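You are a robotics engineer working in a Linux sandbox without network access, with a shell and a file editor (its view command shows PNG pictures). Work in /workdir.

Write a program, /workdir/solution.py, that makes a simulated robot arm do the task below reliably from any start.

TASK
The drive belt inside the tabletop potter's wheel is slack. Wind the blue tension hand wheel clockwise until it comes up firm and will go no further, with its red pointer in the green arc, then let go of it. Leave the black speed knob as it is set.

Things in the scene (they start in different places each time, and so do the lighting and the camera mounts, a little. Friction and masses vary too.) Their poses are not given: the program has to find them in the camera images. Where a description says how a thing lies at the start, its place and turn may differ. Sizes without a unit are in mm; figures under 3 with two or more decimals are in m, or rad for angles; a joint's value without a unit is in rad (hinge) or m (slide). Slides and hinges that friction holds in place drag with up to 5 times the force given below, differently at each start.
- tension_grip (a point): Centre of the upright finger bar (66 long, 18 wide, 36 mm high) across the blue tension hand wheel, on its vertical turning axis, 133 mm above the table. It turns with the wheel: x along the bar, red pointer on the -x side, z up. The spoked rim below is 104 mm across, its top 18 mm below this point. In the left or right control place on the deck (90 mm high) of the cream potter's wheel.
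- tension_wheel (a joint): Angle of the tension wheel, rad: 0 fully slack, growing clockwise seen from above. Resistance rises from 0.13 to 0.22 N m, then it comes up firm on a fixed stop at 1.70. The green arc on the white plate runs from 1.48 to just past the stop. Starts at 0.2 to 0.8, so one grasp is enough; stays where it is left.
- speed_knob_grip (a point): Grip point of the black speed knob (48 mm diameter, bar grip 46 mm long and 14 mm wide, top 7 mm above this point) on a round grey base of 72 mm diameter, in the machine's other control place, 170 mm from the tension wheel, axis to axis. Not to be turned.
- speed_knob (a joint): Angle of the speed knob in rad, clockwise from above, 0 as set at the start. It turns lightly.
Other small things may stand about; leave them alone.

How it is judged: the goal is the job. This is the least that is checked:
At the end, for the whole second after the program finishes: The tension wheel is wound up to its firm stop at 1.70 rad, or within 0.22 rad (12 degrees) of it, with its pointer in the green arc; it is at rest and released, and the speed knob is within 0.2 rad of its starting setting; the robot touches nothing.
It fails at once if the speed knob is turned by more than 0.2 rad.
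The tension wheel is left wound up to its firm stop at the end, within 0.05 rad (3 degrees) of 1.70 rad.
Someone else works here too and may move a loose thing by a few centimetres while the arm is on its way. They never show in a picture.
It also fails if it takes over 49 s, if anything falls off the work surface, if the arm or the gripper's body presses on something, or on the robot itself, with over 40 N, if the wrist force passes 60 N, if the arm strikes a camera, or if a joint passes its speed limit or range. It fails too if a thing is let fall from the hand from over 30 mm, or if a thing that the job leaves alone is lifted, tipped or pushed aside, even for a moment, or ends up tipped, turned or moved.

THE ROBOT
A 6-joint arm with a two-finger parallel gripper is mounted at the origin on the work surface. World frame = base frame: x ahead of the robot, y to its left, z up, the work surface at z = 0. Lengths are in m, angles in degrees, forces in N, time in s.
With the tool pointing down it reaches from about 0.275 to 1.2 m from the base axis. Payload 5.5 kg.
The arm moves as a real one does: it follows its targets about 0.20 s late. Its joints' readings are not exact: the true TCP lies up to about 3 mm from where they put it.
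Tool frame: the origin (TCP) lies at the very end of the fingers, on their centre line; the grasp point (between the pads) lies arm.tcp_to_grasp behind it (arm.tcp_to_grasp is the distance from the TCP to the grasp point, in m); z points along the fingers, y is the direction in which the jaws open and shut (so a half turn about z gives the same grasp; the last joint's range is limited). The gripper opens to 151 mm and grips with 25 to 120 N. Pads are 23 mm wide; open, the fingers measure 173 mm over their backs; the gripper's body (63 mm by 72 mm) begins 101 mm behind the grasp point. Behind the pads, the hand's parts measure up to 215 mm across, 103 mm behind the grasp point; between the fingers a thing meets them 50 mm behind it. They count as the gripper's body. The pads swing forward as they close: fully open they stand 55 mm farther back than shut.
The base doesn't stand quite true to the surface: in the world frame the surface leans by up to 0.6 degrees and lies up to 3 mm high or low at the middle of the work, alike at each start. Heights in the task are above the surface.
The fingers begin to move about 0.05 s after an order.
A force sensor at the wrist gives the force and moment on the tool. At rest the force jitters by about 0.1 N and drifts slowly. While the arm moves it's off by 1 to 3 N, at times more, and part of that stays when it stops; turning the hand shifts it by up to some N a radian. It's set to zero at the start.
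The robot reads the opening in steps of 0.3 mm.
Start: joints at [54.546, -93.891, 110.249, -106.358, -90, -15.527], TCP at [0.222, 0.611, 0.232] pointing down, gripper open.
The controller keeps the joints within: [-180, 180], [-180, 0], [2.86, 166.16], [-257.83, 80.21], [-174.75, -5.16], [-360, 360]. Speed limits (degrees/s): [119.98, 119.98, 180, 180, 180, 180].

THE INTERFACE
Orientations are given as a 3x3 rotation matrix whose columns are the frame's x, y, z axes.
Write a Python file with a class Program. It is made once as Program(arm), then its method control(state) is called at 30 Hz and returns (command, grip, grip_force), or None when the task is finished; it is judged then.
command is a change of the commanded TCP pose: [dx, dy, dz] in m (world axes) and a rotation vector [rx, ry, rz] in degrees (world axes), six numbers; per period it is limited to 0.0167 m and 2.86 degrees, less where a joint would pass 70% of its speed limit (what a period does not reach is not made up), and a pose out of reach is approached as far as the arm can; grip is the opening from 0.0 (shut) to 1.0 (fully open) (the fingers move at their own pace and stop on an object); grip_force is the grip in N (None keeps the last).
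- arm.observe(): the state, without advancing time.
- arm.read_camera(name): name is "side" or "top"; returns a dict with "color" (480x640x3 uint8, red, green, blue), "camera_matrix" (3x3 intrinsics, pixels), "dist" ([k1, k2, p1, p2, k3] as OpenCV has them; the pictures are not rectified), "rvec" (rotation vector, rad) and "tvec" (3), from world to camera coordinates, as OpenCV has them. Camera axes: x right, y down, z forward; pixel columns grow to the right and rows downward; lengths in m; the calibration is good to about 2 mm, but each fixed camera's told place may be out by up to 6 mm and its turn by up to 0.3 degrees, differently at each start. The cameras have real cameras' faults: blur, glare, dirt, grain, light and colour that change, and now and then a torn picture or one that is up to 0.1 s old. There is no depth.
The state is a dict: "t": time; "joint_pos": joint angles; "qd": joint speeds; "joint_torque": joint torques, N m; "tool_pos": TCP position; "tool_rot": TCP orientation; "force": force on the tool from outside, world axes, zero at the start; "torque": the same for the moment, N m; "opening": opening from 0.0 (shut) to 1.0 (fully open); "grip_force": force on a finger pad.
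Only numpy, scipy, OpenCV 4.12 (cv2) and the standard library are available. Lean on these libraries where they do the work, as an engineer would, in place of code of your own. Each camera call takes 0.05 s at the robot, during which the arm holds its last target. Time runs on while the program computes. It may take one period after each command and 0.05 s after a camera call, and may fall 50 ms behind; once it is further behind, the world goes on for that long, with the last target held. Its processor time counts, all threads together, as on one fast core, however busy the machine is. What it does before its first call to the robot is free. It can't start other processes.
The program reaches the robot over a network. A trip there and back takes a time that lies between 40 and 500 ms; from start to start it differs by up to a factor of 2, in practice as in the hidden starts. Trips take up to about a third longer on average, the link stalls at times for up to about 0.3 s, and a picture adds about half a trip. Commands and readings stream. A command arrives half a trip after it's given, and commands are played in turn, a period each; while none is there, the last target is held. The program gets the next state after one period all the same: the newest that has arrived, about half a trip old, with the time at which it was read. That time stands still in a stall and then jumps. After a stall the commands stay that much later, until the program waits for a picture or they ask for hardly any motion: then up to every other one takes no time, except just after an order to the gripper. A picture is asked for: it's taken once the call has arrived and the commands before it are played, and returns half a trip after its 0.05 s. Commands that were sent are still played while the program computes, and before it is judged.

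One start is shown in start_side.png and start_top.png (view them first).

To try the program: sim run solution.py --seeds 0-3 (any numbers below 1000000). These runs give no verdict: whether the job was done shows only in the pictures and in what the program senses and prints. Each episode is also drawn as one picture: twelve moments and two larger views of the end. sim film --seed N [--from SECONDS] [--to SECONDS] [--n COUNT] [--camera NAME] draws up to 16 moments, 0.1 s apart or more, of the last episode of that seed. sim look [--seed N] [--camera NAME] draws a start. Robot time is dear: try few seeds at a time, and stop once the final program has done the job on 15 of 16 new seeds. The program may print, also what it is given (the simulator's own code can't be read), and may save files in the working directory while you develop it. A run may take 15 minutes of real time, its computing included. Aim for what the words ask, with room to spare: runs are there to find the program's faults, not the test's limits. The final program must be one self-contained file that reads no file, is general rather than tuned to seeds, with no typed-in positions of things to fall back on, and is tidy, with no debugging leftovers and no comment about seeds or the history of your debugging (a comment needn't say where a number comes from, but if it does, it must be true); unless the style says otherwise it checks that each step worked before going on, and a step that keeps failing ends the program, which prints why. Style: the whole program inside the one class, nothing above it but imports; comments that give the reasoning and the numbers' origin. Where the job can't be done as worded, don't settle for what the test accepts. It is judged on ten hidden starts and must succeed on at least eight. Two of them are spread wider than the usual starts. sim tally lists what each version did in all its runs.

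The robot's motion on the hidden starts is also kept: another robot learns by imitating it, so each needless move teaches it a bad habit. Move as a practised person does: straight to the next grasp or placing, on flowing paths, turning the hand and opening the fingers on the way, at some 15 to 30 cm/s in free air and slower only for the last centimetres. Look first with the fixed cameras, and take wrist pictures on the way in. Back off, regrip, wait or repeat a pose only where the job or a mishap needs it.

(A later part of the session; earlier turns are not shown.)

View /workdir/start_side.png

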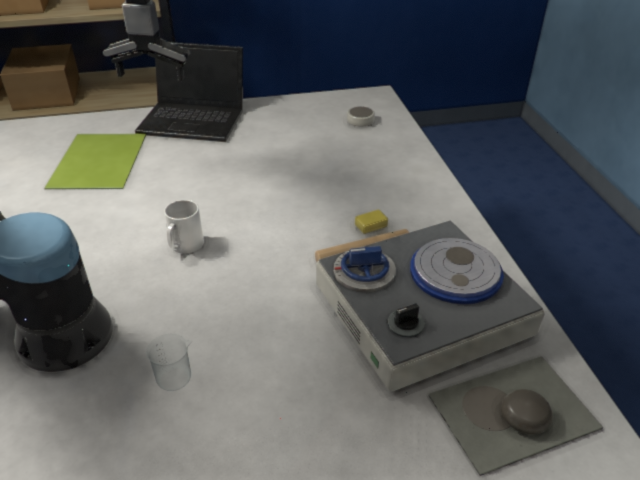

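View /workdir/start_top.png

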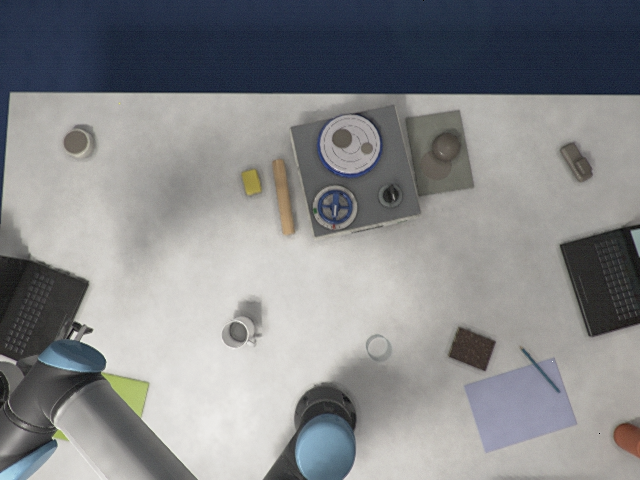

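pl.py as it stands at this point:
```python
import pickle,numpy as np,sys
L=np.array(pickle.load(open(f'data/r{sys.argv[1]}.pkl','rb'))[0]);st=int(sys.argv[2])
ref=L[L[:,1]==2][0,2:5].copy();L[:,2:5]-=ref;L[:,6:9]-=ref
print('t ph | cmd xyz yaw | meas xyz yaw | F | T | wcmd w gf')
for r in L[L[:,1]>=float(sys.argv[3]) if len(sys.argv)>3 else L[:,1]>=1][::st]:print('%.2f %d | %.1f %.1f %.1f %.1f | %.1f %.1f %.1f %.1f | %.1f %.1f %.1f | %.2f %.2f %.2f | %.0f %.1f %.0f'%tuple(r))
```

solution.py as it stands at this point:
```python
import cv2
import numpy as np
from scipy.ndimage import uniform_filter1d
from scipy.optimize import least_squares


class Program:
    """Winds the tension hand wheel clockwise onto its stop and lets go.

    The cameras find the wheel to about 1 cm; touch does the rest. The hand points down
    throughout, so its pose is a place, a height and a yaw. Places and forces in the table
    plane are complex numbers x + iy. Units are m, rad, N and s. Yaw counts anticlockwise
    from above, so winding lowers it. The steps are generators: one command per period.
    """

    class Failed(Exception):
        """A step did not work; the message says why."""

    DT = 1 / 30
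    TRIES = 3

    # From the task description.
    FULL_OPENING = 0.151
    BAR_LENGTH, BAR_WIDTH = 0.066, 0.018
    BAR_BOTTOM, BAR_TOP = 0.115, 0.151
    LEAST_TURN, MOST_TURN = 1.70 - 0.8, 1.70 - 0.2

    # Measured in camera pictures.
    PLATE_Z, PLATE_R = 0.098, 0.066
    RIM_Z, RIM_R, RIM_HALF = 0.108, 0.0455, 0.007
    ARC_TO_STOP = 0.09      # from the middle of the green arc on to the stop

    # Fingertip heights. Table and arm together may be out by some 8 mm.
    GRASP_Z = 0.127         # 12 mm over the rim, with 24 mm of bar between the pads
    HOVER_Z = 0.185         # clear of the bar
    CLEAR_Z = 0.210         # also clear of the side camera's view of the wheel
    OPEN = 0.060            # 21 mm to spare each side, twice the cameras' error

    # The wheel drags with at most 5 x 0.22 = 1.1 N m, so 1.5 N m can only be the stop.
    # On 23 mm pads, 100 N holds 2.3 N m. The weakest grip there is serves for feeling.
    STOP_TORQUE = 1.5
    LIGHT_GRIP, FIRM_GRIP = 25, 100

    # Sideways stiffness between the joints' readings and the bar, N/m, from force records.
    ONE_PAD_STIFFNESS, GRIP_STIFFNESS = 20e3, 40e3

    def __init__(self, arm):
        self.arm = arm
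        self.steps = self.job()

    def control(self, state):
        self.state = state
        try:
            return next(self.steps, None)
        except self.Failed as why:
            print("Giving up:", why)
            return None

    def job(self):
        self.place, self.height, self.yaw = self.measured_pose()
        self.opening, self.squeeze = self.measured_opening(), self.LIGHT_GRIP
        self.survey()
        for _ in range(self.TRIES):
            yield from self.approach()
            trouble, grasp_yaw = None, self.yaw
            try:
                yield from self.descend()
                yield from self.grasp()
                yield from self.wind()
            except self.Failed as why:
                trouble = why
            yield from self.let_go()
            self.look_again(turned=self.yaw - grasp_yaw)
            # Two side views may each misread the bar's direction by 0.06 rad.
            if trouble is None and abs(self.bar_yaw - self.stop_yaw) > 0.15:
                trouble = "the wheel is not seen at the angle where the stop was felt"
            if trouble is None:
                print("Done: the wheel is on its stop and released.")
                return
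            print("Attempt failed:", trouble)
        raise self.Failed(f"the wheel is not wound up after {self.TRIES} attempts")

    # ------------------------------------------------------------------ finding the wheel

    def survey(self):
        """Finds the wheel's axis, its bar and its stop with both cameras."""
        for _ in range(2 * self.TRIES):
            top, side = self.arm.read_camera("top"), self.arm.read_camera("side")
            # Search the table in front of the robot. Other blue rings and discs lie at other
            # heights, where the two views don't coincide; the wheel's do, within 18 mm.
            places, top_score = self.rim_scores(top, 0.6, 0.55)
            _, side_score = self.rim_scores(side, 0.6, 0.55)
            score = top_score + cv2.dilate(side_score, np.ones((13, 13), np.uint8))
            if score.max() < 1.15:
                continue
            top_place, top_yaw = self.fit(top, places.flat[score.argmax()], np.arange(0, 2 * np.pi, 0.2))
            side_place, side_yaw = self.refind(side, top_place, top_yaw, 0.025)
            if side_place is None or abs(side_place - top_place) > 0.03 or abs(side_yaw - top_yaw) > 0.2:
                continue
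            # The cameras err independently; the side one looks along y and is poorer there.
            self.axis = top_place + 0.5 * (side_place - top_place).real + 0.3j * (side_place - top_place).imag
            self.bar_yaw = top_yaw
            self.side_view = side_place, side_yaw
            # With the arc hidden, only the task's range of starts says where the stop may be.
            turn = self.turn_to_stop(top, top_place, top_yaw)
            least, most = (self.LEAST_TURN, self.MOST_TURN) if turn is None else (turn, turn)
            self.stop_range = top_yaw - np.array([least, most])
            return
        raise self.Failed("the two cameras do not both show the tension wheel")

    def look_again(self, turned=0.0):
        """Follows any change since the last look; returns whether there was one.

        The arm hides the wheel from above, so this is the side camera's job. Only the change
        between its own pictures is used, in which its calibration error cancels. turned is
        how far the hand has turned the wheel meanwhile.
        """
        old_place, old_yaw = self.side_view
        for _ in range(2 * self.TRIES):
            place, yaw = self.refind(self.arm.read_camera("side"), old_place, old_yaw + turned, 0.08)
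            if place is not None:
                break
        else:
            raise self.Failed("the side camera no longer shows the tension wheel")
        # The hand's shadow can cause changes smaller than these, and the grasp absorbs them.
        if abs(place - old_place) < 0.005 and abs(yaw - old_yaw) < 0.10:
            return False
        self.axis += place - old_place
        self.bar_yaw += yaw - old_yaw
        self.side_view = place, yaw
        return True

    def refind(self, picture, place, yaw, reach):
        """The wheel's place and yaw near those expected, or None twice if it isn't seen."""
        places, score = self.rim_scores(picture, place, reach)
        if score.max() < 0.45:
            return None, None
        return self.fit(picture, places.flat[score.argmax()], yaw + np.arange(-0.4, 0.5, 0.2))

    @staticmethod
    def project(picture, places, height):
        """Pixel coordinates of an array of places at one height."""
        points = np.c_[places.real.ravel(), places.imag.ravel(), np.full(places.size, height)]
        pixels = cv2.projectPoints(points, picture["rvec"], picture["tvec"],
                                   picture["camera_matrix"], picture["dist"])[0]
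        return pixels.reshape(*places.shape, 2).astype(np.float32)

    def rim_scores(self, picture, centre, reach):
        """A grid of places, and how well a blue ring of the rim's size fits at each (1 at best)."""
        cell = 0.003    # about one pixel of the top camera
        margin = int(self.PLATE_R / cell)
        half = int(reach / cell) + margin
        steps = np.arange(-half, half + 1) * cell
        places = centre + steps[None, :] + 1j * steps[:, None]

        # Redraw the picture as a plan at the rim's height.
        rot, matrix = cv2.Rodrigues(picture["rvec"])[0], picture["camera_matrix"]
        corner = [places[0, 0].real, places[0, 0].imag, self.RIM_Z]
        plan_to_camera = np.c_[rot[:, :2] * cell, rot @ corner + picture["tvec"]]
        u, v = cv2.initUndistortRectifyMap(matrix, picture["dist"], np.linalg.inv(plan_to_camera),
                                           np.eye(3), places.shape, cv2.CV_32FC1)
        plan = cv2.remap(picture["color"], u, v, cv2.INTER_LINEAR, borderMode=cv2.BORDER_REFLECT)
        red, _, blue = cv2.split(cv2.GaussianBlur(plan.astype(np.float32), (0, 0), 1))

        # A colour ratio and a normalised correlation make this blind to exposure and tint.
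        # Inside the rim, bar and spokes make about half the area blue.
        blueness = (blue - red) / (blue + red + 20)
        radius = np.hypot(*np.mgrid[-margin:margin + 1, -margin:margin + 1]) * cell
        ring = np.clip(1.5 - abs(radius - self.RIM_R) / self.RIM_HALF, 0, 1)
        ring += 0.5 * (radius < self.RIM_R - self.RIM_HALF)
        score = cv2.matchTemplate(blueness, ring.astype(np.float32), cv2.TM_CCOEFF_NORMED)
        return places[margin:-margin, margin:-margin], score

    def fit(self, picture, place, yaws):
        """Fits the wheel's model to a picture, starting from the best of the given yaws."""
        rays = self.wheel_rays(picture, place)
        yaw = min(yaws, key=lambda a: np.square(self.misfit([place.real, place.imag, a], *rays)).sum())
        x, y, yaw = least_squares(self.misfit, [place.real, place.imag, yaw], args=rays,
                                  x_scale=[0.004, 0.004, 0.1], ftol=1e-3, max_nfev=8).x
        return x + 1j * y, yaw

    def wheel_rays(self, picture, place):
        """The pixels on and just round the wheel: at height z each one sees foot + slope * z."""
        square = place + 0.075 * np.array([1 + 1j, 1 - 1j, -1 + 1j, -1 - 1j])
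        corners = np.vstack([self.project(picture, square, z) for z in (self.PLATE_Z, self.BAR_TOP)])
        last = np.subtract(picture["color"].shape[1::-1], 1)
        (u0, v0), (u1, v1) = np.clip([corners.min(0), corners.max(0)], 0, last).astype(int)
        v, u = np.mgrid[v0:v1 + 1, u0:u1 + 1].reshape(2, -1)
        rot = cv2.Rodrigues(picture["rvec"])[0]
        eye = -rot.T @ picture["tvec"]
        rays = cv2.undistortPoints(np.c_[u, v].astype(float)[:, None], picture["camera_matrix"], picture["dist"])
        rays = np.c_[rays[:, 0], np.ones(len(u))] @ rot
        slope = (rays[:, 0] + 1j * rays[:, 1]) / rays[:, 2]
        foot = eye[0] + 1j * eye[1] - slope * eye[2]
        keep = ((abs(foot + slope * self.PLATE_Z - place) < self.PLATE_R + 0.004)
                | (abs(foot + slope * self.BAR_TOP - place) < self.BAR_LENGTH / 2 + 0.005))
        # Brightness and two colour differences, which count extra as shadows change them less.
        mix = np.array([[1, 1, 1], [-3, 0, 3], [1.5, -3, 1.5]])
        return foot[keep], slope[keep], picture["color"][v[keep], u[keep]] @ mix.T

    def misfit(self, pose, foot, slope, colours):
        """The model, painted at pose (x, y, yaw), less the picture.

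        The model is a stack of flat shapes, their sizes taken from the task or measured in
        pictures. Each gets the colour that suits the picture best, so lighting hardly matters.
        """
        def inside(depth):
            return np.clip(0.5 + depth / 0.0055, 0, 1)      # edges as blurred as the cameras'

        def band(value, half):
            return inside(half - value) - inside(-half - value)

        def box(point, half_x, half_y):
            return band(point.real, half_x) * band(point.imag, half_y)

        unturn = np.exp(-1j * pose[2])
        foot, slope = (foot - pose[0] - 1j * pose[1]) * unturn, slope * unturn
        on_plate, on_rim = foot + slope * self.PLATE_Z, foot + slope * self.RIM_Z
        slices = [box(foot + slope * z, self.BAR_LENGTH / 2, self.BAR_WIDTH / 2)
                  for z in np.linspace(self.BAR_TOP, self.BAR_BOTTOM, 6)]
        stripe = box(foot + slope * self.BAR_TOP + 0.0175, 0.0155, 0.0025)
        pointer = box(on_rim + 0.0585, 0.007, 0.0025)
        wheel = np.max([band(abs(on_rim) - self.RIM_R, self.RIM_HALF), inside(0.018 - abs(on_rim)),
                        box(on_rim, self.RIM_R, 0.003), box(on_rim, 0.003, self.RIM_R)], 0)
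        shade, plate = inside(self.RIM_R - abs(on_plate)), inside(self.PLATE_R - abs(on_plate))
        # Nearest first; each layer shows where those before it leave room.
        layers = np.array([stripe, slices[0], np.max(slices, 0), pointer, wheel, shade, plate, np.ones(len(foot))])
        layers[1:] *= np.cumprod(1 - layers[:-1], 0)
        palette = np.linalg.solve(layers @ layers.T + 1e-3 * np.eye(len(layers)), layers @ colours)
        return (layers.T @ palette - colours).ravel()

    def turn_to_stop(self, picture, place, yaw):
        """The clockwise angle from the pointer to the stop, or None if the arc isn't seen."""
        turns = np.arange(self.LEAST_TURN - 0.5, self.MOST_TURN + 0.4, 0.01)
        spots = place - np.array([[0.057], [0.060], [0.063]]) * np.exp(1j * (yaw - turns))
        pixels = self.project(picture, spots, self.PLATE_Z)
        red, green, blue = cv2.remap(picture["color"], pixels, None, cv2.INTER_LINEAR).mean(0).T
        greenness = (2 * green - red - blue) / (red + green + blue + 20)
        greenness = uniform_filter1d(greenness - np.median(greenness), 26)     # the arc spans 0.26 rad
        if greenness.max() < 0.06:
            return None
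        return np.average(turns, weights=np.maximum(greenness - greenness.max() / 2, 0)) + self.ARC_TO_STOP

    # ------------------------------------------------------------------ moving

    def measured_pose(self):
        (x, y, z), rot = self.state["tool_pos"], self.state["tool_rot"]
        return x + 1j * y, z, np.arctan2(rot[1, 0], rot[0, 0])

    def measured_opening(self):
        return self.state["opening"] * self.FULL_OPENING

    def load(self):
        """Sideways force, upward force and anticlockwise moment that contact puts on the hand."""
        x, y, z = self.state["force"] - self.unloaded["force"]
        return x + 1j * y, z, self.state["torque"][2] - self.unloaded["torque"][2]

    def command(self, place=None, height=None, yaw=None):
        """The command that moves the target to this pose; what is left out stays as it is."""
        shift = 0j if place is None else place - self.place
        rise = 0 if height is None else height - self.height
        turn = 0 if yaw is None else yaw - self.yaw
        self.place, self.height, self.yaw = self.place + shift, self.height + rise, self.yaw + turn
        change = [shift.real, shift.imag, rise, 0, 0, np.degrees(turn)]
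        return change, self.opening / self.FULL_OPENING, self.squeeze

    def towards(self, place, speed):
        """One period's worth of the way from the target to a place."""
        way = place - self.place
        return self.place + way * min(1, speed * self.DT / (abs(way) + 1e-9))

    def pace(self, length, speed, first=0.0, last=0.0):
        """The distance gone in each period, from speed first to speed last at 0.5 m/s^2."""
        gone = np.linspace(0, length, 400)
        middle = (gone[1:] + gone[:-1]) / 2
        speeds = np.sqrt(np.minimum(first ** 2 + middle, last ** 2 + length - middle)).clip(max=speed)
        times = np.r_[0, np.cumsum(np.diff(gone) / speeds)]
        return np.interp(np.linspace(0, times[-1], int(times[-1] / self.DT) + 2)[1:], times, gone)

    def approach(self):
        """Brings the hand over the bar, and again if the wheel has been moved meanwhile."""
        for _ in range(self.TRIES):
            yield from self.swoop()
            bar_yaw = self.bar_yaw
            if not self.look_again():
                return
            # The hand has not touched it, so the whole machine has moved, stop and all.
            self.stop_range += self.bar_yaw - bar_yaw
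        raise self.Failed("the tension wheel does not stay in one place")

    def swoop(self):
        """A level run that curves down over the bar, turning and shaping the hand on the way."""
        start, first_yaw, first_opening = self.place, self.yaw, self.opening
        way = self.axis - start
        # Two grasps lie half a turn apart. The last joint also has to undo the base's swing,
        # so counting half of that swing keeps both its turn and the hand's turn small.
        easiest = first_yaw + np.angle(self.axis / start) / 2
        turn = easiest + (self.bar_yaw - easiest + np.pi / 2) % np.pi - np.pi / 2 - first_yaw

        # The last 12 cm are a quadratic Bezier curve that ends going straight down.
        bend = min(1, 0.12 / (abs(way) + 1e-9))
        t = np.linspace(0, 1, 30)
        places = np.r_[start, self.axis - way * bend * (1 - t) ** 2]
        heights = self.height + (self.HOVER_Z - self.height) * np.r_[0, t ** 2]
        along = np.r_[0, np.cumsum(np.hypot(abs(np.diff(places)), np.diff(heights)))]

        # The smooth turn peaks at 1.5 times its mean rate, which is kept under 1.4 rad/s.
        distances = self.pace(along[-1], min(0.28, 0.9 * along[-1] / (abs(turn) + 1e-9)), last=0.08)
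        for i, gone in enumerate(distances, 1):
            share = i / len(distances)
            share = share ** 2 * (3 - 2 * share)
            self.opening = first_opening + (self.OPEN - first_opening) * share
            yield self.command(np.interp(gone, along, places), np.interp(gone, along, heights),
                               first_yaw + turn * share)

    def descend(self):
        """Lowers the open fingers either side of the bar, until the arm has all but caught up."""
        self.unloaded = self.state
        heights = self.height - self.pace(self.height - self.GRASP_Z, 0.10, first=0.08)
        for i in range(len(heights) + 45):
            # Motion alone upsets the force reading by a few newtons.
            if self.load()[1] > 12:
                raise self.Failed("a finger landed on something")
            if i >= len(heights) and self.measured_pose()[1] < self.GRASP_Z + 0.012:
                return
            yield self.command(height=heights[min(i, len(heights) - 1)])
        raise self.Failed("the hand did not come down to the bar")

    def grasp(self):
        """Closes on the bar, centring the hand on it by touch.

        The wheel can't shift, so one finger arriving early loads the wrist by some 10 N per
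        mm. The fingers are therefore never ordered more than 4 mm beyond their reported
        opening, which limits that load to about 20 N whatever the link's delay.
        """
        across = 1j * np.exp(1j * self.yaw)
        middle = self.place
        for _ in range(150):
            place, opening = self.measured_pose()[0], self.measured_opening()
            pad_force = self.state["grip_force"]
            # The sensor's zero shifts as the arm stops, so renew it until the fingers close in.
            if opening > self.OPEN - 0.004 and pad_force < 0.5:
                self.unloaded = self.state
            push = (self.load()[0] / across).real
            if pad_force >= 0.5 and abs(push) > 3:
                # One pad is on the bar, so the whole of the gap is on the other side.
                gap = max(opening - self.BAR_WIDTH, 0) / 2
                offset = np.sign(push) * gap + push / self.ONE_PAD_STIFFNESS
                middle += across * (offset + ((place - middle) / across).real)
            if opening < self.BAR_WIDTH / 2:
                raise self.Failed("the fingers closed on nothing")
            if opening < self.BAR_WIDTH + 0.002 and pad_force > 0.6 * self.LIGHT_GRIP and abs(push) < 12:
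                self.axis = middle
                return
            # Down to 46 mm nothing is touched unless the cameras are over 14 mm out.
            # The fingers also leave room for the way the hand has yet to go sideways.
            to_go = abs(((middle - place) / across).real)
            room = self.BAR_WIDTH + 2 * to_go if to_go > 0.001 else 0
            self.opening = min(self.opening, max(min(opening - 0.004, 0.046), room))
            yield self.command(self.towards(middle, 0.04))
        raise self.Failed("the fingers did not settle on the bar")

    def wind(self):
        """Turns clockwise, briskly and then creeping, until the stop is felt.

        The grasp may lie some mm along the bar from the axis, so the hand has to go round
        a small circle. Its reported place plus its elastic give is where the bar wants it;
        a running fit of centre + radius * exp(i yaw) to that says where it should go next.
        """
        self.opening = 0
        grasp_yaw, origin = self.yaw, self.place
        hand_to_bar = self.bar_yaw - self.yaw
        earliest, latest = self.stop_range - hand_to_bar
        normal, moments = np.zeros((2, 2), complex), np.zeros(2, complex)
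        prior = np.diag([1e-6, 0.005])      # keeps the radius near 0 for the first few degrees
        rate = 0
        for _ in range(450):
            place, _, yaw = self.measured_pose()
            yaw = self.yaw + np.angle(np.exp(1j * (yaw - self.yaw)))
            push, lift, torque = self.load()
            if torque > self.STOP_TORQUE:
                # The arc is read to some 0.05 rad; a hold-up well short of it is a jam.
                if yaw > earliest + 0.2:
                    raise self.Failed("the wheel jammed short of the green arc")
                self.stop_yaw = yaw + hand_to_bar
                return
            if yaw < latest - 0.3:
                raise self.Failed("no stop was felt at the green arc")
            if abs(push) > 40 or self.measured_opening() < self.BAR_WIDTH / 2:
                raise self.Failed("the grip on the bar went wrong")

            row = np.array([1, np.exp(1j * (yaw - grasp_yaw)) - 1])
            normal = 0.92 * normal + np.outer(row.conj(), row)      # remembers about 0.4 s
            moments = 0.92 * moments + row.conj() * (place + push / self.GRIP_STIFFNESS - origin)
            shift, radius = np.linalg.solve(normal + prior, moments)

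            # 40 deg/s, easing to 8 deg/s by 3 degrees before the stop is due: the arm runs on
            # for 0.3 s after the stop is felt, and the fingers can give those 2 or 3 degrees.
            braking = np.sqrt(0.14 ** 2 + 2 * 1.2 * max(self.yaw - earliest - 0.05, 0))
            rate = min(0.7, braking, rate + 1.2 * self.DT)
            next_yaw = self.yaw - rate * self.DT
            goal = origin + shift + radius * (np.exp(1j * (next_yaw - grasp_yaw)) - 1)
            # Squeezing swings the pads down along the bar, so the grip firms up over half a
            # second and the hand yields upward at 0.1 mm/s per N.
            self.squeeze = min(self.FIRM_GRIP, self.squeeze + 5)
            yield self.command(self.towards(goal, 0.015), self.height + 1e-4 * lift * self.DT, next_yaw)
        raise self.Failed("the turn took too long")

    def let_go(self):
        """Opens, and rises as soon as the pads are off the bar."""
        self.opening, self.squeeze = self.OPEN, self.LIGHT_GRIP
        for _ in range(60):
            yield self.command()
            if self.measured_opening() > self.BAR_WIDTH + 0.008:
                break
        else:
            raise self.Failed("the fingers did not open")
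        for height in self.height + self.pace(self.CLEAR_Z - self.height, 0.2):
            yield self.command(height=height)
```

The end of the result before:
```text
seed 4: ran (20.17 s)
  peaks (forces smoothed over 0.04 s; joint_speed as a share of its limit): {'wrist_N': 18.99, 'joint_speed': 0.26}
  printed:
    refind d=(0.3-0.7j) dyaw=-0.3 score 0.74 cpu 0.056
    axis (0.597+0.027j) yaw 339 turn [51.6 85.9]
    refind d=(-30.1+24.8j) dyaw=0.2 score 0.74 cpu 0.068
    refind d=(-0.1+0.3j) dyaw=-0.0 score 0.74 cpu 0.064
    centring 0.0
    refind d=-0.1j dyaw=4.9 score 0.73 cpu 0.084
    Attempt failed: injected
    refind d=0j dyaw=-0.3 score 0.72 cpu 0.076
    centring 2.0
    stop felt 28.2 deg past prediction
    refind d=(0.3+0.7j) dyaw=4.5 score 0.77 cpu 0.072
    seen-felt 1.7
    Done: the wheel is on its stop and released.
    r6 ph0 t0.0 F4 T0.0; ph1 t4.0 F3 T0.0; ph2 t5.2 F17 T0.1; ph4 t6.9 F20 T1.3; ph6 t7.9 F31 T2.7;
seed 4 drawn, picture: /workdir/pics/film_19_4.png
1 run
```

```bash
cd /workdir; python3 - <<'E'
s=open('solution.py').read()
a='''                print("Done: the wheel is on its stop and released.")
'''
assert a in s
s=s.replace(a,'''                felt, seen = np.degrees(self.stop_range[0] - np.array([self.stop_yaw, self.bar_yaw]))
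                print(f"Done: stop felt {felt:+.1f} deg from where it was first due, "
                      f"released wheel seen at {seen:+.1f} deg.")
''')
open('solution.py','w').write(s)
E
sim run solution.py --seeds 100-107
```

```text
seed 100: ran (11.82 s)
  peaks (forces smoothed over 0.04 s; joint_speed as a share of its limit): {'wrist_N': 19.41, 'joint_speed': 0.3}
  printed:
    Done: stop felt +1.0 deg from where it was first due, released wheel seen at -3.0 deg.
seed 101: ran (12.57 s)
  peaks (forces smoothed over 0.04 s; joint_speed as a share of its limit): {'wrist_N': 18.6, 'joint_speed': 0.27}
  printed:
    Done: stop felt +0.3 deg from where it was first due, released wheel seen at -0.4 deg.
seed 102: ran (12.77 s)
  peaks (forces smoothed over 0.04 s; joint_speed as a share of its limit): {'wrist_N': 21.49, 'joint_speed': 0.26}
  printed:
    Done: stop felt +0.6 deg from where it was first due, released wheel seen at +1.2 deg.
seed 103: ran (13.32 s)
  peaks (forces smoothed over 0.04 s; joint_speed as a share of its limit): {'wrist_N': 24.03, 'joint_speed': 0.34}
  printed:
    Done: stop felt +0.6 deg from where it was first due, released wheel seen at +0.2 deg.
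seed 104: ran (11.27 s)
  peaks (forces smoothed over 0.04 s; joint_speed as a share of its limit): {'wrist_N': 15.41, 'joint_speed': 0.29}
  printed:
    Done: stop felt +1.2 deg from where it was first due, released wheel seen at +0.1 deg.
seed 105: ran (11.55 s)
  peaks (forces smoothed over 0.04 s; joint_speed as a share of its limit): {'wrist_N': 22.42, 'joint_speed': 0.25}
  printed:
    Done: stop felt +0.3 deg from where it was first due, released wheel seen at -1.7 deg.
seed 106: ran (12.7 s)
  peaks (forces smoothed over 0.04 s; joint_speed as a share of its limit): {'wrist_N': 19.69, 'joint_speed': 0.29}
  printed:
    Done: stop felt +0.3 deg from where it was first due, released wheel seen at -4.3 deg.
seed 107: ran (12.3 s)
  peaks (forces smoothed over 0.04 s; joint_speed as a share of its limit): {'wrist_N': 22.25, 'joint_speed': 0.33}
  printed:
    Done: stop felt +0.5 deg from where it was first due, released wheel seen at -0.5 deg.
seed 100 drawn, picture: /workdir/pics/film_27_100.png
seed 101 drawn, picture: /workdir/pics/film_27_101.png
seed 102 drawn, picture: /workdir/pics/film_27_102.png
seed 103 drawn, picture: /workdir/pics/film_27_103.png
seed 104 drawn, picture: /workdir/pics/film_27_104.png
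seed 105 drawn, picture: /workdir/pics/film_27_105.png
seed 106 drawn, picture: /workdir/pics/film_27_106.png
seed 107 drawn, picture: /workdir/pics/film_27_107.png
8 run
```

```bash
cd /workdir; (cat solution.py; cat <<'E'


_B=Program
class Program(_B):
    def job(s):
        yield from super().job()
        p0=s.place;p1=p0/abs(p0)*.5*np.exp(1j*1.0)
        for g in s.pace(abs(p1-p0),.35):yield s.command(p0+(p1-p0)*g/abs(p1-p0),.23 if s.height>.225 else s.height+.003)
        for i in range(8):yield s.command()
        top=s.arm.read_camera('top');p,y=s.refind(top,s.axis,s.stop_yaw,.03)
        print('top camera: wheel %.1f deg past predicted stop'%np.degrees(s.stop_range[0]-y))
        u,v=s.project(top,np.array([p]),.11)[0]
        cv2.imwrite('pics/end_%d.png'%(p.real*1e3),cv2.resize(cv2.getRectSubPix(top['color'],(70,70),(float(u),float(v))),(420,420),interpolation=cv2.INTER_CUBIC)[...,::-1])
E
) > dev3.py; sim run dev3.py --seeds 100,106 | grep -v drawn; python3 -c "
import cv2,glob,numpy as np
cv2.imwrite('pics/a.png',np.hstack([cv2.imread(f) for f in glob.glob('pics/end_*')]))"
```

View /workdir/pics/a.png

View /workdir/pics/film_27_106.png

```text
seed 100: ran (14.33 s)
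  peaks (forces smoothed over 0.04 s; joint_speed as a share of its limit): {'wrist_N': 19.41, 'joint_speed': 0.39}
  printed:
    Done: stop felt +1.0 deg from where it was first due, released wheel seen at -3.0 deg.
    top camera: wheel -1.1 deg past predicted stop
seed 106: ran (14.6 s, 0.05 s of it while the program computed)
  peaks (forces smoothed over 0.04 s; joint_speed as a share of its limit): {'wrist_N': 18.77, 'joint_speed': 0.38}
  printed:
    Done: stop felt +0.3 deg from where it was first due, released wheel seen at -4.3 deg.
    top camera: wheel -1.9 deg past predicted stop
2 run
```

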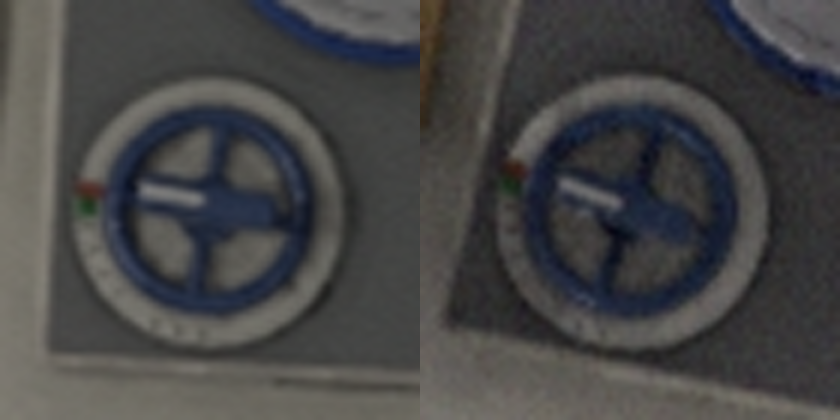

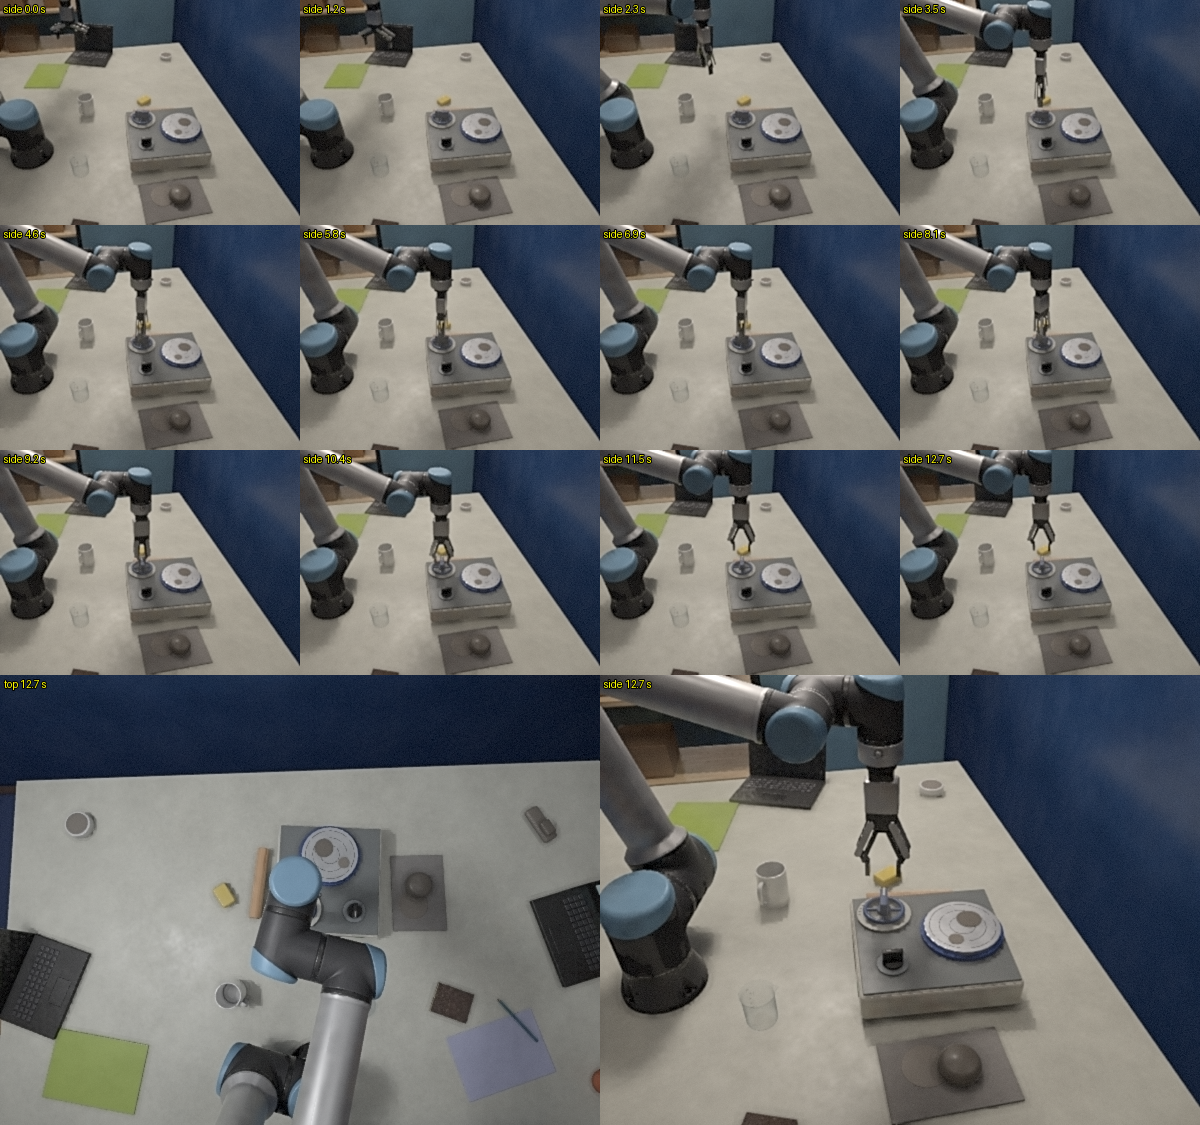

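```bash
cd /workdir; cp solution.py v1.py; python3 - <<'E'
s=open('solution.py').read()
a='''        self.opening, self.squeeze = self.OPEN, self.LIGHT_GRIP
        for _ in range(60):
'''
assert a in s
t=s.replace(a,'''        # The squeezed pads unload over a quarter of a second, so the wheel isn't flicked back.
        self.squeeze = self.LIGHT_GRIP
        opening = self.measured_opening()
        for self.opening in np.linspace(opening, opening + 0.007, 8):
            yield self.command()
        self.opening = self.OPEN
        for _ in range(60):
''').replace("        for self.opening in np.linspace(opening, opening + 0.007, 8):\n","        for extra in np.linspace(0, 0.007, 8):\n            self.opening = opening + extra\n")
open('v2sol.py','w').write(t)
d=open('dev3.py').read().replace(s,t+open('tail.py').read().replace('_B','_A')+'OFFSET=0\n');open('dev4.py','w').write(d)
E
sim run dev4.py --seeds 100,106 | grep -v drawn; python3 pl.py 7 1 6 | head -22
```

```text
seed 100: ran (14.56 s)
  peaks (forces smoothed over 0.04 s; joint_speed as a share of its limit): {'wrist_N': 20.65, 'joint_speed': 0.39}
  printed:
    refind d=(-1.7+1.3j) dyaw=-0.6 score 0.79 cpu 0.080
    axis (0.48+0.077j) yaw 330 turn [82.1 82.1]
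    refind d=(0.2-2.7j) dyaw=-2.3 score 0.84 cpu 0.087
    centring 6.1
    stop felt 1.0 deg past prediction
    refind d=(0.4-1.4j) dyaw=7.1 score 0.84 cpu 0.085
    seen-felt 4.6
    Done: stop felt +1.0 deg from where it was first due, released wheel seen at -3.6 deg.
    refind d=(-2.5-4.3j) dyaw=2.2 score 0.82 cpu 0.052
    top camera: wheel -1.2 deg past predicted stop
    r8 ph0 t0.0 F3 T0.0; ph1 t2.9 F3 T0.0; ph2 t4.0 F18 T0.1; ph4 t6.0 F20 T1.3; ph6 t9.2 F21 T2.8;
seed 106: ran (15.49 s)
  peaks (forces smoothed over 0.04 s; joint_speed as a share of its limit): {'wrist_N': 20.47, 'joint_speed': 0.38}
  printed:
    refind d=(0.4-5.9j) dyaw=-2.0 score 0.81 cpu 0.080
    axis (0.526+0.027j) yaw 339 turn [82.5 82.5]
    refind d=(-0.1+0.1j) dyaw=0.3 score 0.78 cpu 0.087
    centring 2.8
    stop felt 0.3 deg past prediction
    refind d=-1.2j dyaw=7.4 score 0.79 cpu 0.090
    seen-felt 4.6
    Done: stop felt +0.3 deg from where it was first due, released wheel seen at -4.3 deg.
    refind d=(-1.1+0.1j) dyaw=2.1 score 0.79 cpu 0.063
    top camera: wheel -1.8 deg past predicted stop
    r7 ph0 t0.0 F3 T0.0; ph1 t3.1 F3 T0.0; ph2 t4.4 F16 T0.0; ph4 t6.8 F19 T1.5; ph6 t9.9 F21 T3.1;
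2 run
t ph | cmd xyz yaw | meas xyz yaw | F | T | wcmd w gf
9.95 6 | -1.2 1.4 1.1 -106.2 | -1.0 1.4 1.2 -103.4 | 2.2 -3.2 -1.2 | -0.37 -0.45 1.65 | 12 12.5 105
9.98 6 | -1.2 1.4 1.1 -106.2 | -1.0 1.4 1.2 -103.7 | 1.9 -3.0 -1.1 | -0.41 -0.49 1.90 | 13 12.5 106
10.02 6 | -1.2 1.4 1.1 -106.2 | -1.0 1.4 1.2 -103.9 | 2.3 -3.1 -1.2 | -0.46 -0.52 2.11 | 14 12.5 106
10.05 6 | -1.2 1.4 1.1 -106.2 | -1.0 1.4 1.2 -104.2 | 2.4 -3.3 -1.2 | -0.50 -0.55 2.32 | 15 12.5 107
10.09 6 | -1.2 1.4 1.1 -106.2 | -1.0 1.4 1.2 -104.5 | 2.3 -3.3 -0.9 | -0.55 -0.55 2.55 | 16 12.5 108
10.12 6 | -1.2 1.4 1.1 -106.2 | -1.0 1.4 1.2 -104.7 | 2.6 -3.7 -1.1 | -0.57 -0.55 2.69 | 17 12.5 109
10.16 6 | -1.2 1.4 1.1 -106.2 | -1.0 1.4 1.2 -105.0 | 2.5 -3.4 -0.9 | -0.61 -0.53 2.88 | 18 12.5 111
10.19 6 | -1.2 1.4 1.1 -106.2 | -1.0 1.4 1.2 -105.3 | 2.1 -3.4 -0.7 | -0.64 -0.52 3.05 | 19 12.5 112
10.22 6 | -1.2 1.4 1.1 -106.2 | -1.1 1.4 1.0 -105.5 | 6.9 -4.2 -8.5 | -1.05 -2.26 2.83 | 60 13.9 92
10.26 6 | -1.2 1.4 1.1 -106.2 | -1.2 1.4 0.9 -105.7 | 7.8 -4.4 -10.6 | -1.00 -2.74 2.56 | 60 14.7 77
10.29 6 | -1.2 1.4 1.1 -106.2 | -1.2 1.5 0.8 -105.8 | 9.5 -3.5 -13.4 | -0.70 -3.32 2.13 | 60 15.8 61
10.32 6 | -1.2 1.4 1.1 -106.2 | -1.2 1.6 0.7 -105.9 | 10.8 -2.8 -15.3 | -0.26 -3.87 1.63 | 60 16.6 46
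10.34 6 | -1.2 1.4 1.1 -106.2 | -1.2 1.7 0.7 -105.9 | 11.5 0.2 -17.6 | 0.84 -4.27 1.17 | 60 17.5 34
10.34 6 | -1.2 1.4 1.1 -106.2 | -1.2 1.7 0.7 -105.9 | 11.5 0.2 -17.6 | 0.84 -4.27 1.17 | 60 17.5 34
10.34 6 | -1.2 1.4 1.1 -106.2 | -1.2 1.7 0.7 -105.9 | 11.5 0.2 -17.6 | 0.84 -4.27 1.17 | 60 17.5 34
10.34 6 | -1.2 1.4 1.1 -106.2 | -1.2 1.7 0.7 -105.9 | 11.5 0.2 -17.6 | 0.84 -4.27 1.17 | 60 17.5 34
10.34 6 | -1.2 1.4 1.1 -106.2 | -1.2 1.7 0.7 -105.9 | 11.5 0.2 -17.6 | 0.84 -4.27 1.17 | 60 17.5 34
10.53 6 | -1.2 1.4 1.1 -106.2 | -1.2 1.4 1.0 -106.2 | 0.6 -2.8 0.3 | -0.05 0.01 -0.02 | 60 33.8 0
10.55 6 | -1.2 1.4 1.6 -106.2 | -1.2 1.4 1.1 -106.2 | 0.6 -3.0 0.1 | -0.05 0.01 -0.02 | 60 37.7 0
10.59 6 | -1.2 1.4 2.5 -106.2 | -1.2 1.4 1.1 -106.2 | 0.4 -2.9 0.0 | -0.05 0.02 -0.01 | 60 44.4 0
10.62 6 | -1.2 1.4 4.0 -106.2 | -1.2 1.4 1.1 -106.2 | 0.5 -2.7 0.2 | -0.05 0.02 -0.02 | 60 48.5 0
Exception ignored on flushing sys.stdout:
BrokenPipeError: [Errno 32] Broken pipe
```

```bash
cd /workdir; cmp solution.py v1.py; sim run solution.py --seeds 108-115 | grep -v printed; sim tally; sed -n 1,125p solution.py
```

```text
seed 108: ran (12.62 s)
  peaks (forces smoothed over 0.04 s; joint_speed as a share of its limit): {'wrist_N': 26.2, 'joint_speed': 0.3}
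    Done: stop felt +0.7 deg from where it was first due, released wheel seen at -0.7 deg.
seed 109: ran (11.28 s)
  peaks (forces smoothed over 0.04 s; joint_speed as a share of its limit): {'wrist_N': 24.56, 'joint_speed': 0.41}
    Done: stop felt +1.2 deg from where it was first due, released wheel seen at -0.5 deg.
seed 110: ran (11.02 s)
  peaks (forces smoothed over 0.04 s; joint_speed as a share of its limit): {'wrist_N': 19.02, 'joint_speed': 0.31}
    Done: stop felt +0.6 deg from where it was first due, released wheel seen at +0.8 deg.
seed 111: ran (12.44 s)
  peaks (forces smoothed over 0.04 s; joint_speed as a share of its limit): {'wrist_N': 25.02, 'joint_speed': 0.36}
    Done: stop felt +0.9 deg from where it was first due, released wheel seen at +1.1 deg.
seed 112: ran (10.98 s)
  peaks (forces smoothed over 0.04 s; joint_speed as a share of its limit): {'wrist_N': 18.93, 'joint_speed': 0.29}
    Done: stop felt +0.9 deg from where it was first due, released wheel seen at -1.4 deg.
seed 113: ran (11.2 s)
  peaks (forces smoothed over 0.04 s; joint_speed as a share of its limit): {'wrist_N': 21.6, 'joint_speed': 0.29}
    Done: stop felt +0.4 deg from where it was first due, released wheel seen at -1.1 deg.
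seed 114: ran (11.18 s)
  peaks (forces smoothed over 0.04 s; joint_speed as a share of its limit): {'wrist_N': 22.74, 'joint_speed': 0.33}
    Done: stop felt +0.4 deg from where it was first due, released wheel seen at +5.0 deg.
seed 115: ran (11.74 s)
  peaks (forces smoothed over 0.04 s; joint_speed as a share of its limit): {'wrist_N': 18.58, 'joint_speed': 0.3}
    Done: stop felt +1.2 deg from where it was first due, released wheel seen at +1.1 deg.
seed 108 drawn, picture: /workdir/pics/film_39_108.png
seed 109 drawn, picture: /workdir/pics/film_39_109.png
seed 110 drawn, picture: /workdir/pics/film_39_110.png
seed 111 drawn, picture: /workdir/pics/film_39_111.png
seed 112 drawn, picture: /workdir/pics/film_39_112.png
seed 113 drawn, picture: /workdir/pics/film_39_113.png
seed 114 drawn, picture: /workdir/pics/film_39_114.png
seed 115 drawn, picture: /workdir/pics/film_39_115.png
8 run
version 1, cap.py: 2 runs, on seeds 0-1; peak wrist force 0 N, highest fall 0 mm, largest shift of a thing to be left alone 0 mm
version 2, cap.py: 10 runs, on seeds 2-11; peak wrist force 0 N, highest fall 0 mm, largest shift of a thing to be left alone 0 mm
version 3, exp.py: 1 runs, on seeds 0; peak wrist force 42 N, highest fall 0 mm, largest shift of a thing to be left alone 0 mm
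version 4, dev.py: 3 runs, on seeds 1-2,6; peak wrist force 29 N, highest fall 0 mm, largest shift of a thing to be left alone 0 mm
version 5, dev.py: 2 runs, on seeds 1,9; peak wrist force 24 N, highest fall 0 mm, largest shift of a thing to be left alone 0 mm
version 6, dev2.py: 1 runs, on seeds 4; peak wrist force 19 N, highest fall 0 mm, largest shift of a thing to be left alone 0 mm
version 7, solution.py as it stands: 16 runs, on seeds 100-115; peak wrist force 26 N, highest fall 0 mm, largest shift of a thing to be left alone 0 mm
version 8, dev3.py: 2 runs, on seeds 100,106; peak wrist force 19 N, highest fall 0 mm, largest shift of a thing to be left alone 0 mm
version 9, dev4.py: 2 runs, on seeds 100,106; peak wrist force 21 N, highest fall 0 mm, largest shift of a thing to be left alone 0 mm
import cv2
import numpy as np
from scipy.ndimage import uniform_filter1d
from scipy.optimize import least_squares


class Program:
    """Winds the tension hand wheel clockwise onto its stop and lets go.

    The cameras find the wheel to about 1 cm; touch does the rest. The hand points down
    throughout, so its pose is a place, a height and a yaw. Places and forces in the table
    plane are complex numbers x + iy. Units are m, rad, N and s. Yaw counts anticlockwise
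    from above, so winding lowers it. The steps are generators: one command per period.
    """

    class Failed(Exception):
        """A step did not work; the message says why."""

    DT = 1 / 30
    TRIES = 3

    # From the task description.
    FULL_OPENING = 0.151
    BAR_LENGTH, BAR_WIDTH = 0.066, 0.018
    BAR_BOTTOM, BAR_TOP = 0.115, 0.151
    LEAST_TURN, MOST_TURN = 1.70 - 0.8, 1.70 - 0.2

    # Measured in camera pictures.
    PLATE_Z, PLATE_R = 0.098, 0.066
    RIM_Z, RIM_R, RIM_HALF = 0.108, 0.0455, 0.007
    ARC_TO_STOP = 0.09      # from the middle of the green arc on to the stop

    # Fingertip heights. Table and arm together may be out by some 8 mm.
    GRASP_Z = 0.127         # 12 mm over the rim, with 24 mm of bar between the pads
    HOVER_Z = 0.185         # clear of the bar
    CLEAR_Z = 0.210         # also clear of the side camera's view of the wheel
    OPEN = 0.060            # 21 mm to spare each side, twice the cameras' error

    # The wheel drags with at most 5 x 0.22 = 1.1 N m, so 1.5 N m can only be the stop.
    # On 23 mm pads, 100 N holds 2.3 N m. The weakest grip there is serves for feeling.
    STOP_TORQUE = 1.5
    LIGHT_GRIP, FIRM_GRIP = 25, 100

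    # Sideways stiffness between the joints' readings and the bar, N/m, from force records.
    ONE_PAD_STIFFNESS, GRIP_STIFFNESS = 20e3, 40e3

    def __init__(self, arm):
        self.arm = arm
        self.steps = self.job()

    def control(self, state):
        self.state = state
        try:
            return next(self.steps, None)
        except self.Failed as why:
            print("Giving up:", why)
            return None

    def job(self):
        self.place, self.height, self.yaw = self.measured_pose()
        self.opening, self.squeeze = self.measured_opening(), self.LIGHT_GRIP
        self.survey()
        for _ in range(self.TRIES):
            yield from self.approach()
            trouble, grasp_yaw = None, self.yaw
            try:
                yield from self.descend()
                yield from self.grasp()
                yield from self.wind()
            except self.Failed as why:
                trouble = why
            yield from self.let_go()
            self.look_again(turned=self.yaw - grasp_yaw)
            # Two side views may each misread the bar's direction by 0.06 rad.
            if trouble is None and abs(self.bar_yaw - self.stop_yaw) > 0.15:
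                trouble = "the wheel is not seen at the angle where the stop was felt"
            if trouble is None:
                felt, seen = np.degrees(self.stop_range[0] - np.array([self.stop_yaw, self.bar_yaw]))
                print(f"Done: stop felt {felt:+.1f} deg from where it was first due, "
                      f"released wheel seen at {seen:+.1f} deg.")
                return
            print("Attempt failed:", trouble)
        raise self.Failed(f"the wheel is not wound up after {self.TRIES} attempts")

    # ------------------------------------------------------------------ finding the wheel

    def survey(self):
        """Finds the wheel's axis, its bar and its stop with both cameras."""
        for _ in range(2 * self.TRIES):
            top, side = self.arm.read_camera("top"), self.arm.read_camera("side")
            # Search the table in front of the robot. Other blue rings and discs lie at other
            # heights, where the two views don't coincide; the wheel's do, within 18 mm.
            places, top_score = self.rim_scores(top, 0.6, 0.55)
            _, side_score = self.rim_scores(side, 0.6, 0.55)
            score = top_score + cv2.dilate(side_score, np.ones((13, 13), np.uint8))
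            if score.max() < 1.15:
                continue
            top_place, top_yaw = self.fit(top, places.flat[score.argmax()], np.arange(0, 2 * np.pi, 0.2))
            side_place, side_yaw = self.refind(side, top_place, top_yaw, 0.025)
            if side_place is None or abs(side_place - top_place) > 0.03 or abs(side_yaw - top_yaw) > 0.2:
                continue
            # The cameras err independently; the side one looks along y and is poorer there.
            self.axis = top_place + 0.5 * (side_place - top_place).real + 0.3j * (side_place - top_place).imag
            self.bar_yaw = top_yaw
            self.side_view = side_place, side_yaw
            # With the arc hidden, only the task's range of starts says where the stop may be.
            turn = self.turn_to_stop(top, top_place, top_yaw)
            least, most = (self.LEAST_TURN, self.MOST_TURN) if turn is None else (turn, turn)
            self.stop_range = top_yaw - np.array([least, most])
            return
        raise self.Failed("the two cameras do not both show the tension wheel")

    def look_again(self, turned=0.0):
        """Follows any change since the last look; returns whether there was one.

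        The arm hides the wheel from above, so this is the side camera's job. Only the change
        between its own pictures is used, in which its calibration error cancels. turned is
        how far the hand has turned the wheel meanwhile.
        """
        old_place, old_yaw = self.side_view
        for _ in range(2 * self.TRIES):
            place, yaw = self.refind(self.arm.read_camera("side"), old_place, old_yaw + turned, 0.08)
            if place is not None:
                break
        else:
```

```bash
cd /workdir; python3 - <<'E'
import ast,cv2,numpy as np,glob
s=open('solution.py').read()
t=s.replace('''Other blue rings and discs lie at other
            # heights, where the two views don't coincide; the wheel's do, within 18 mm.''','''Only a blue ring of the rim's size and at
            # its height scores well in both views at one place, give or take 18 mm.''')
t=t.replace("    ARC_TO_STOP = 0.09      # from the middle of the green arc on to the stop","\n    # The green arc starts at 1.48 and looks 0.26 rad long, so its middle is this far from 1.70.\n    ARC_TO_STOP = 0.09")
assert t!=s and ast.dump(ast.parse(s))==ast.dump(ast.parse(t));open('solution.py','w').write(t)
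F=sorted(glob.glob('pics/film_27_1*')+glob.glob('pics/film_39_1*'))
T=[cv2.imread(f)[765:1125,720:1170] for f in F]
cv2.imwrite('pics/a.png',np.vstack([np.hstack(T[i:i+4]) for i in range(0,16,4)]))
E
diff v1.py solution.py
```

View /workdir/pics/a.png

```text
31c31,33
<     ARC_TO_STOP = 0.09      # from the middle of the green arc on to the stop
---
> 
>     # The green arc starts at 1.48 and looks 0.26 rad long, so its middle is this far from 1.70.
>     ARC_TO_STOP = 0.09
91,92c93,94
<             # Search the table in front of the robot. Other blue rings and discs lie at other
<             # heights, where the two views don't coincide; the wheel's do, within 18 mm.
---
>             # Search the table in front of the robot. Only a blue ring of the rim's size and at
>             # its height scores well in both views at one place, give or take 18 mm.
```

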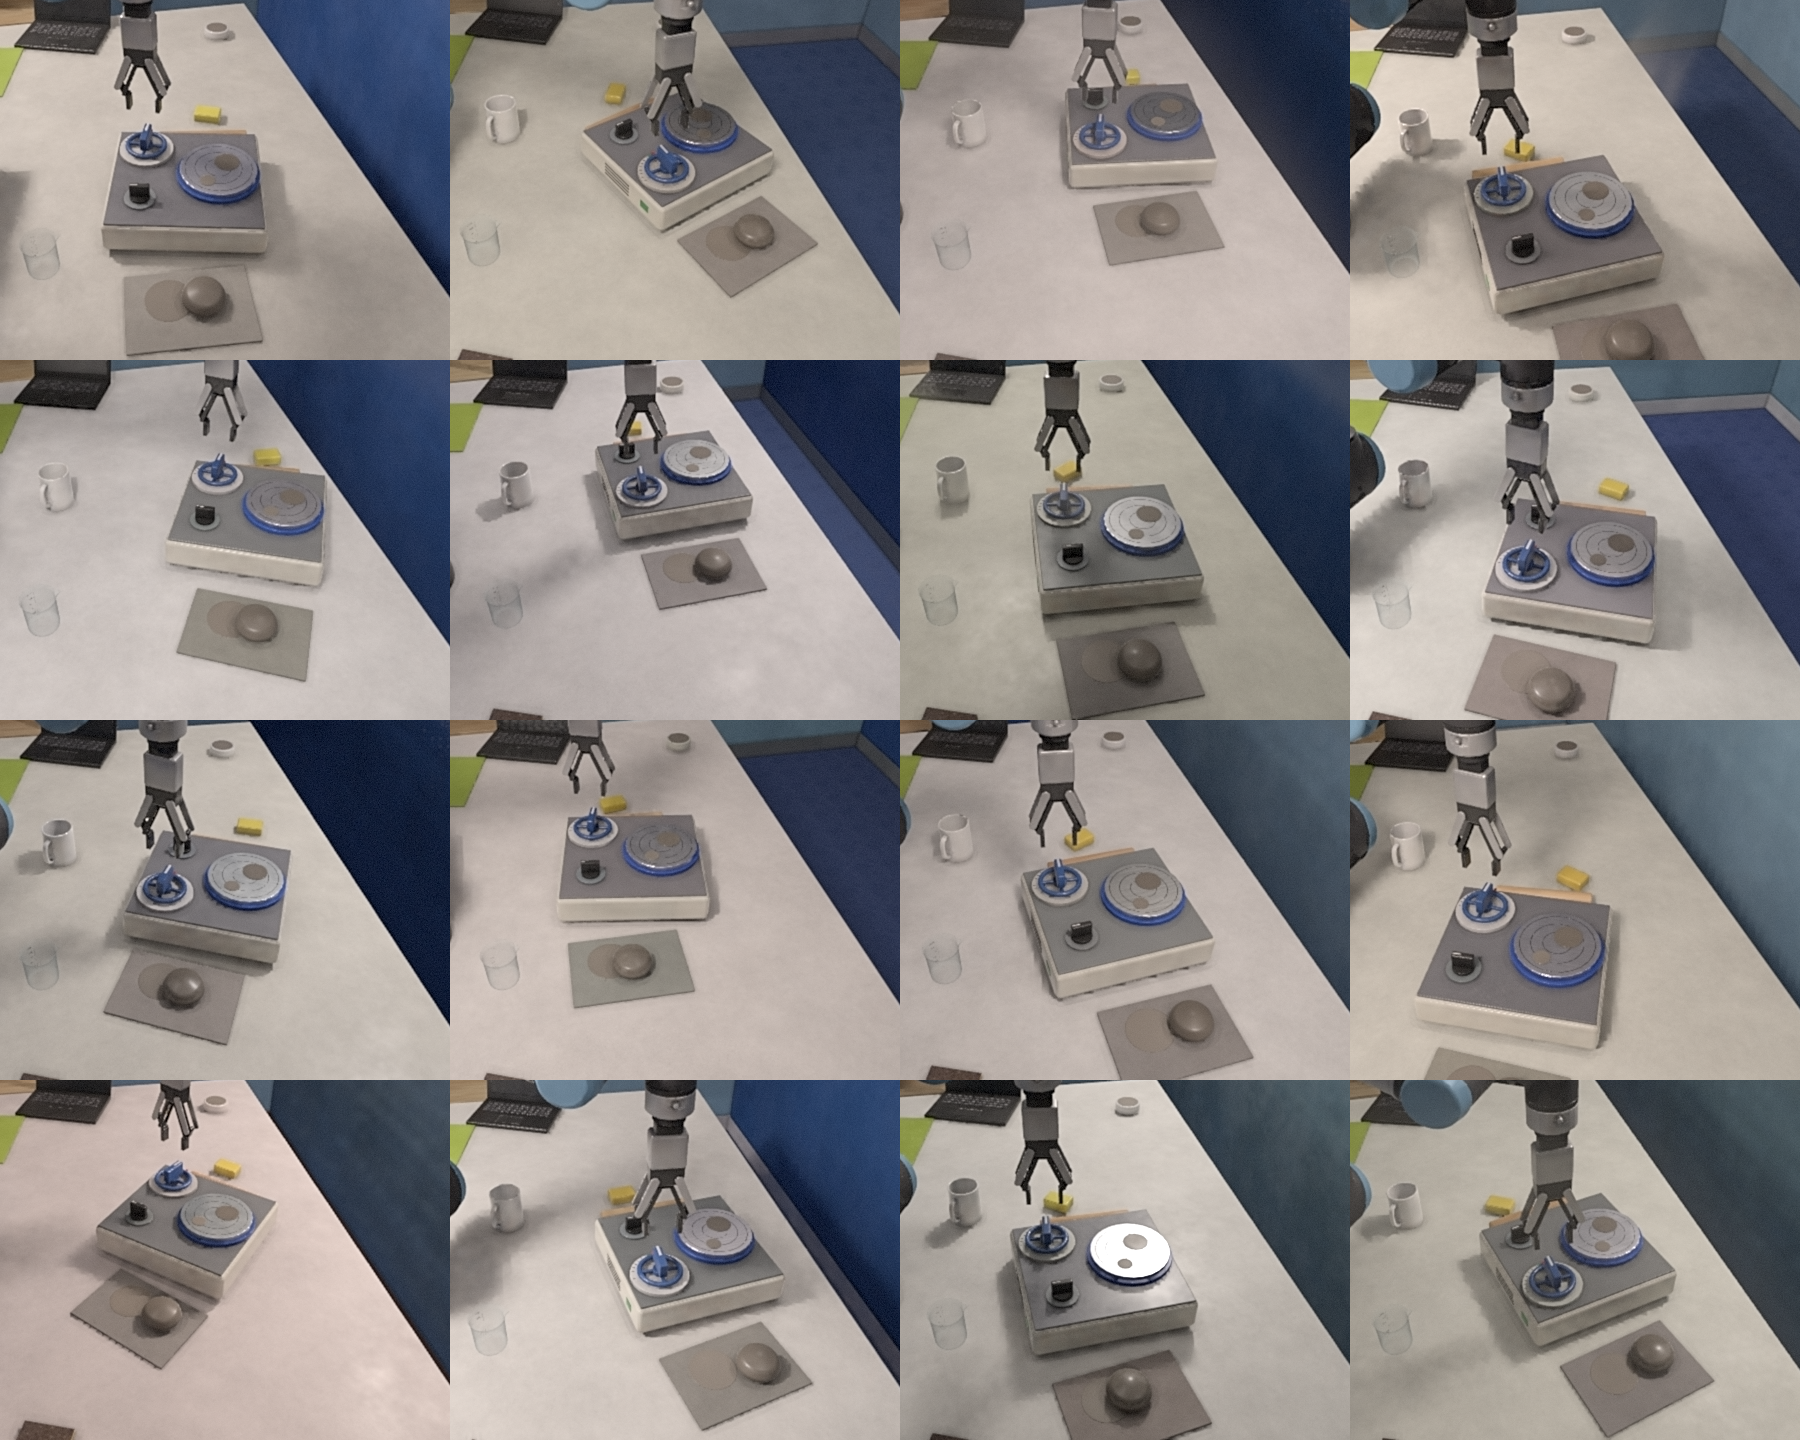

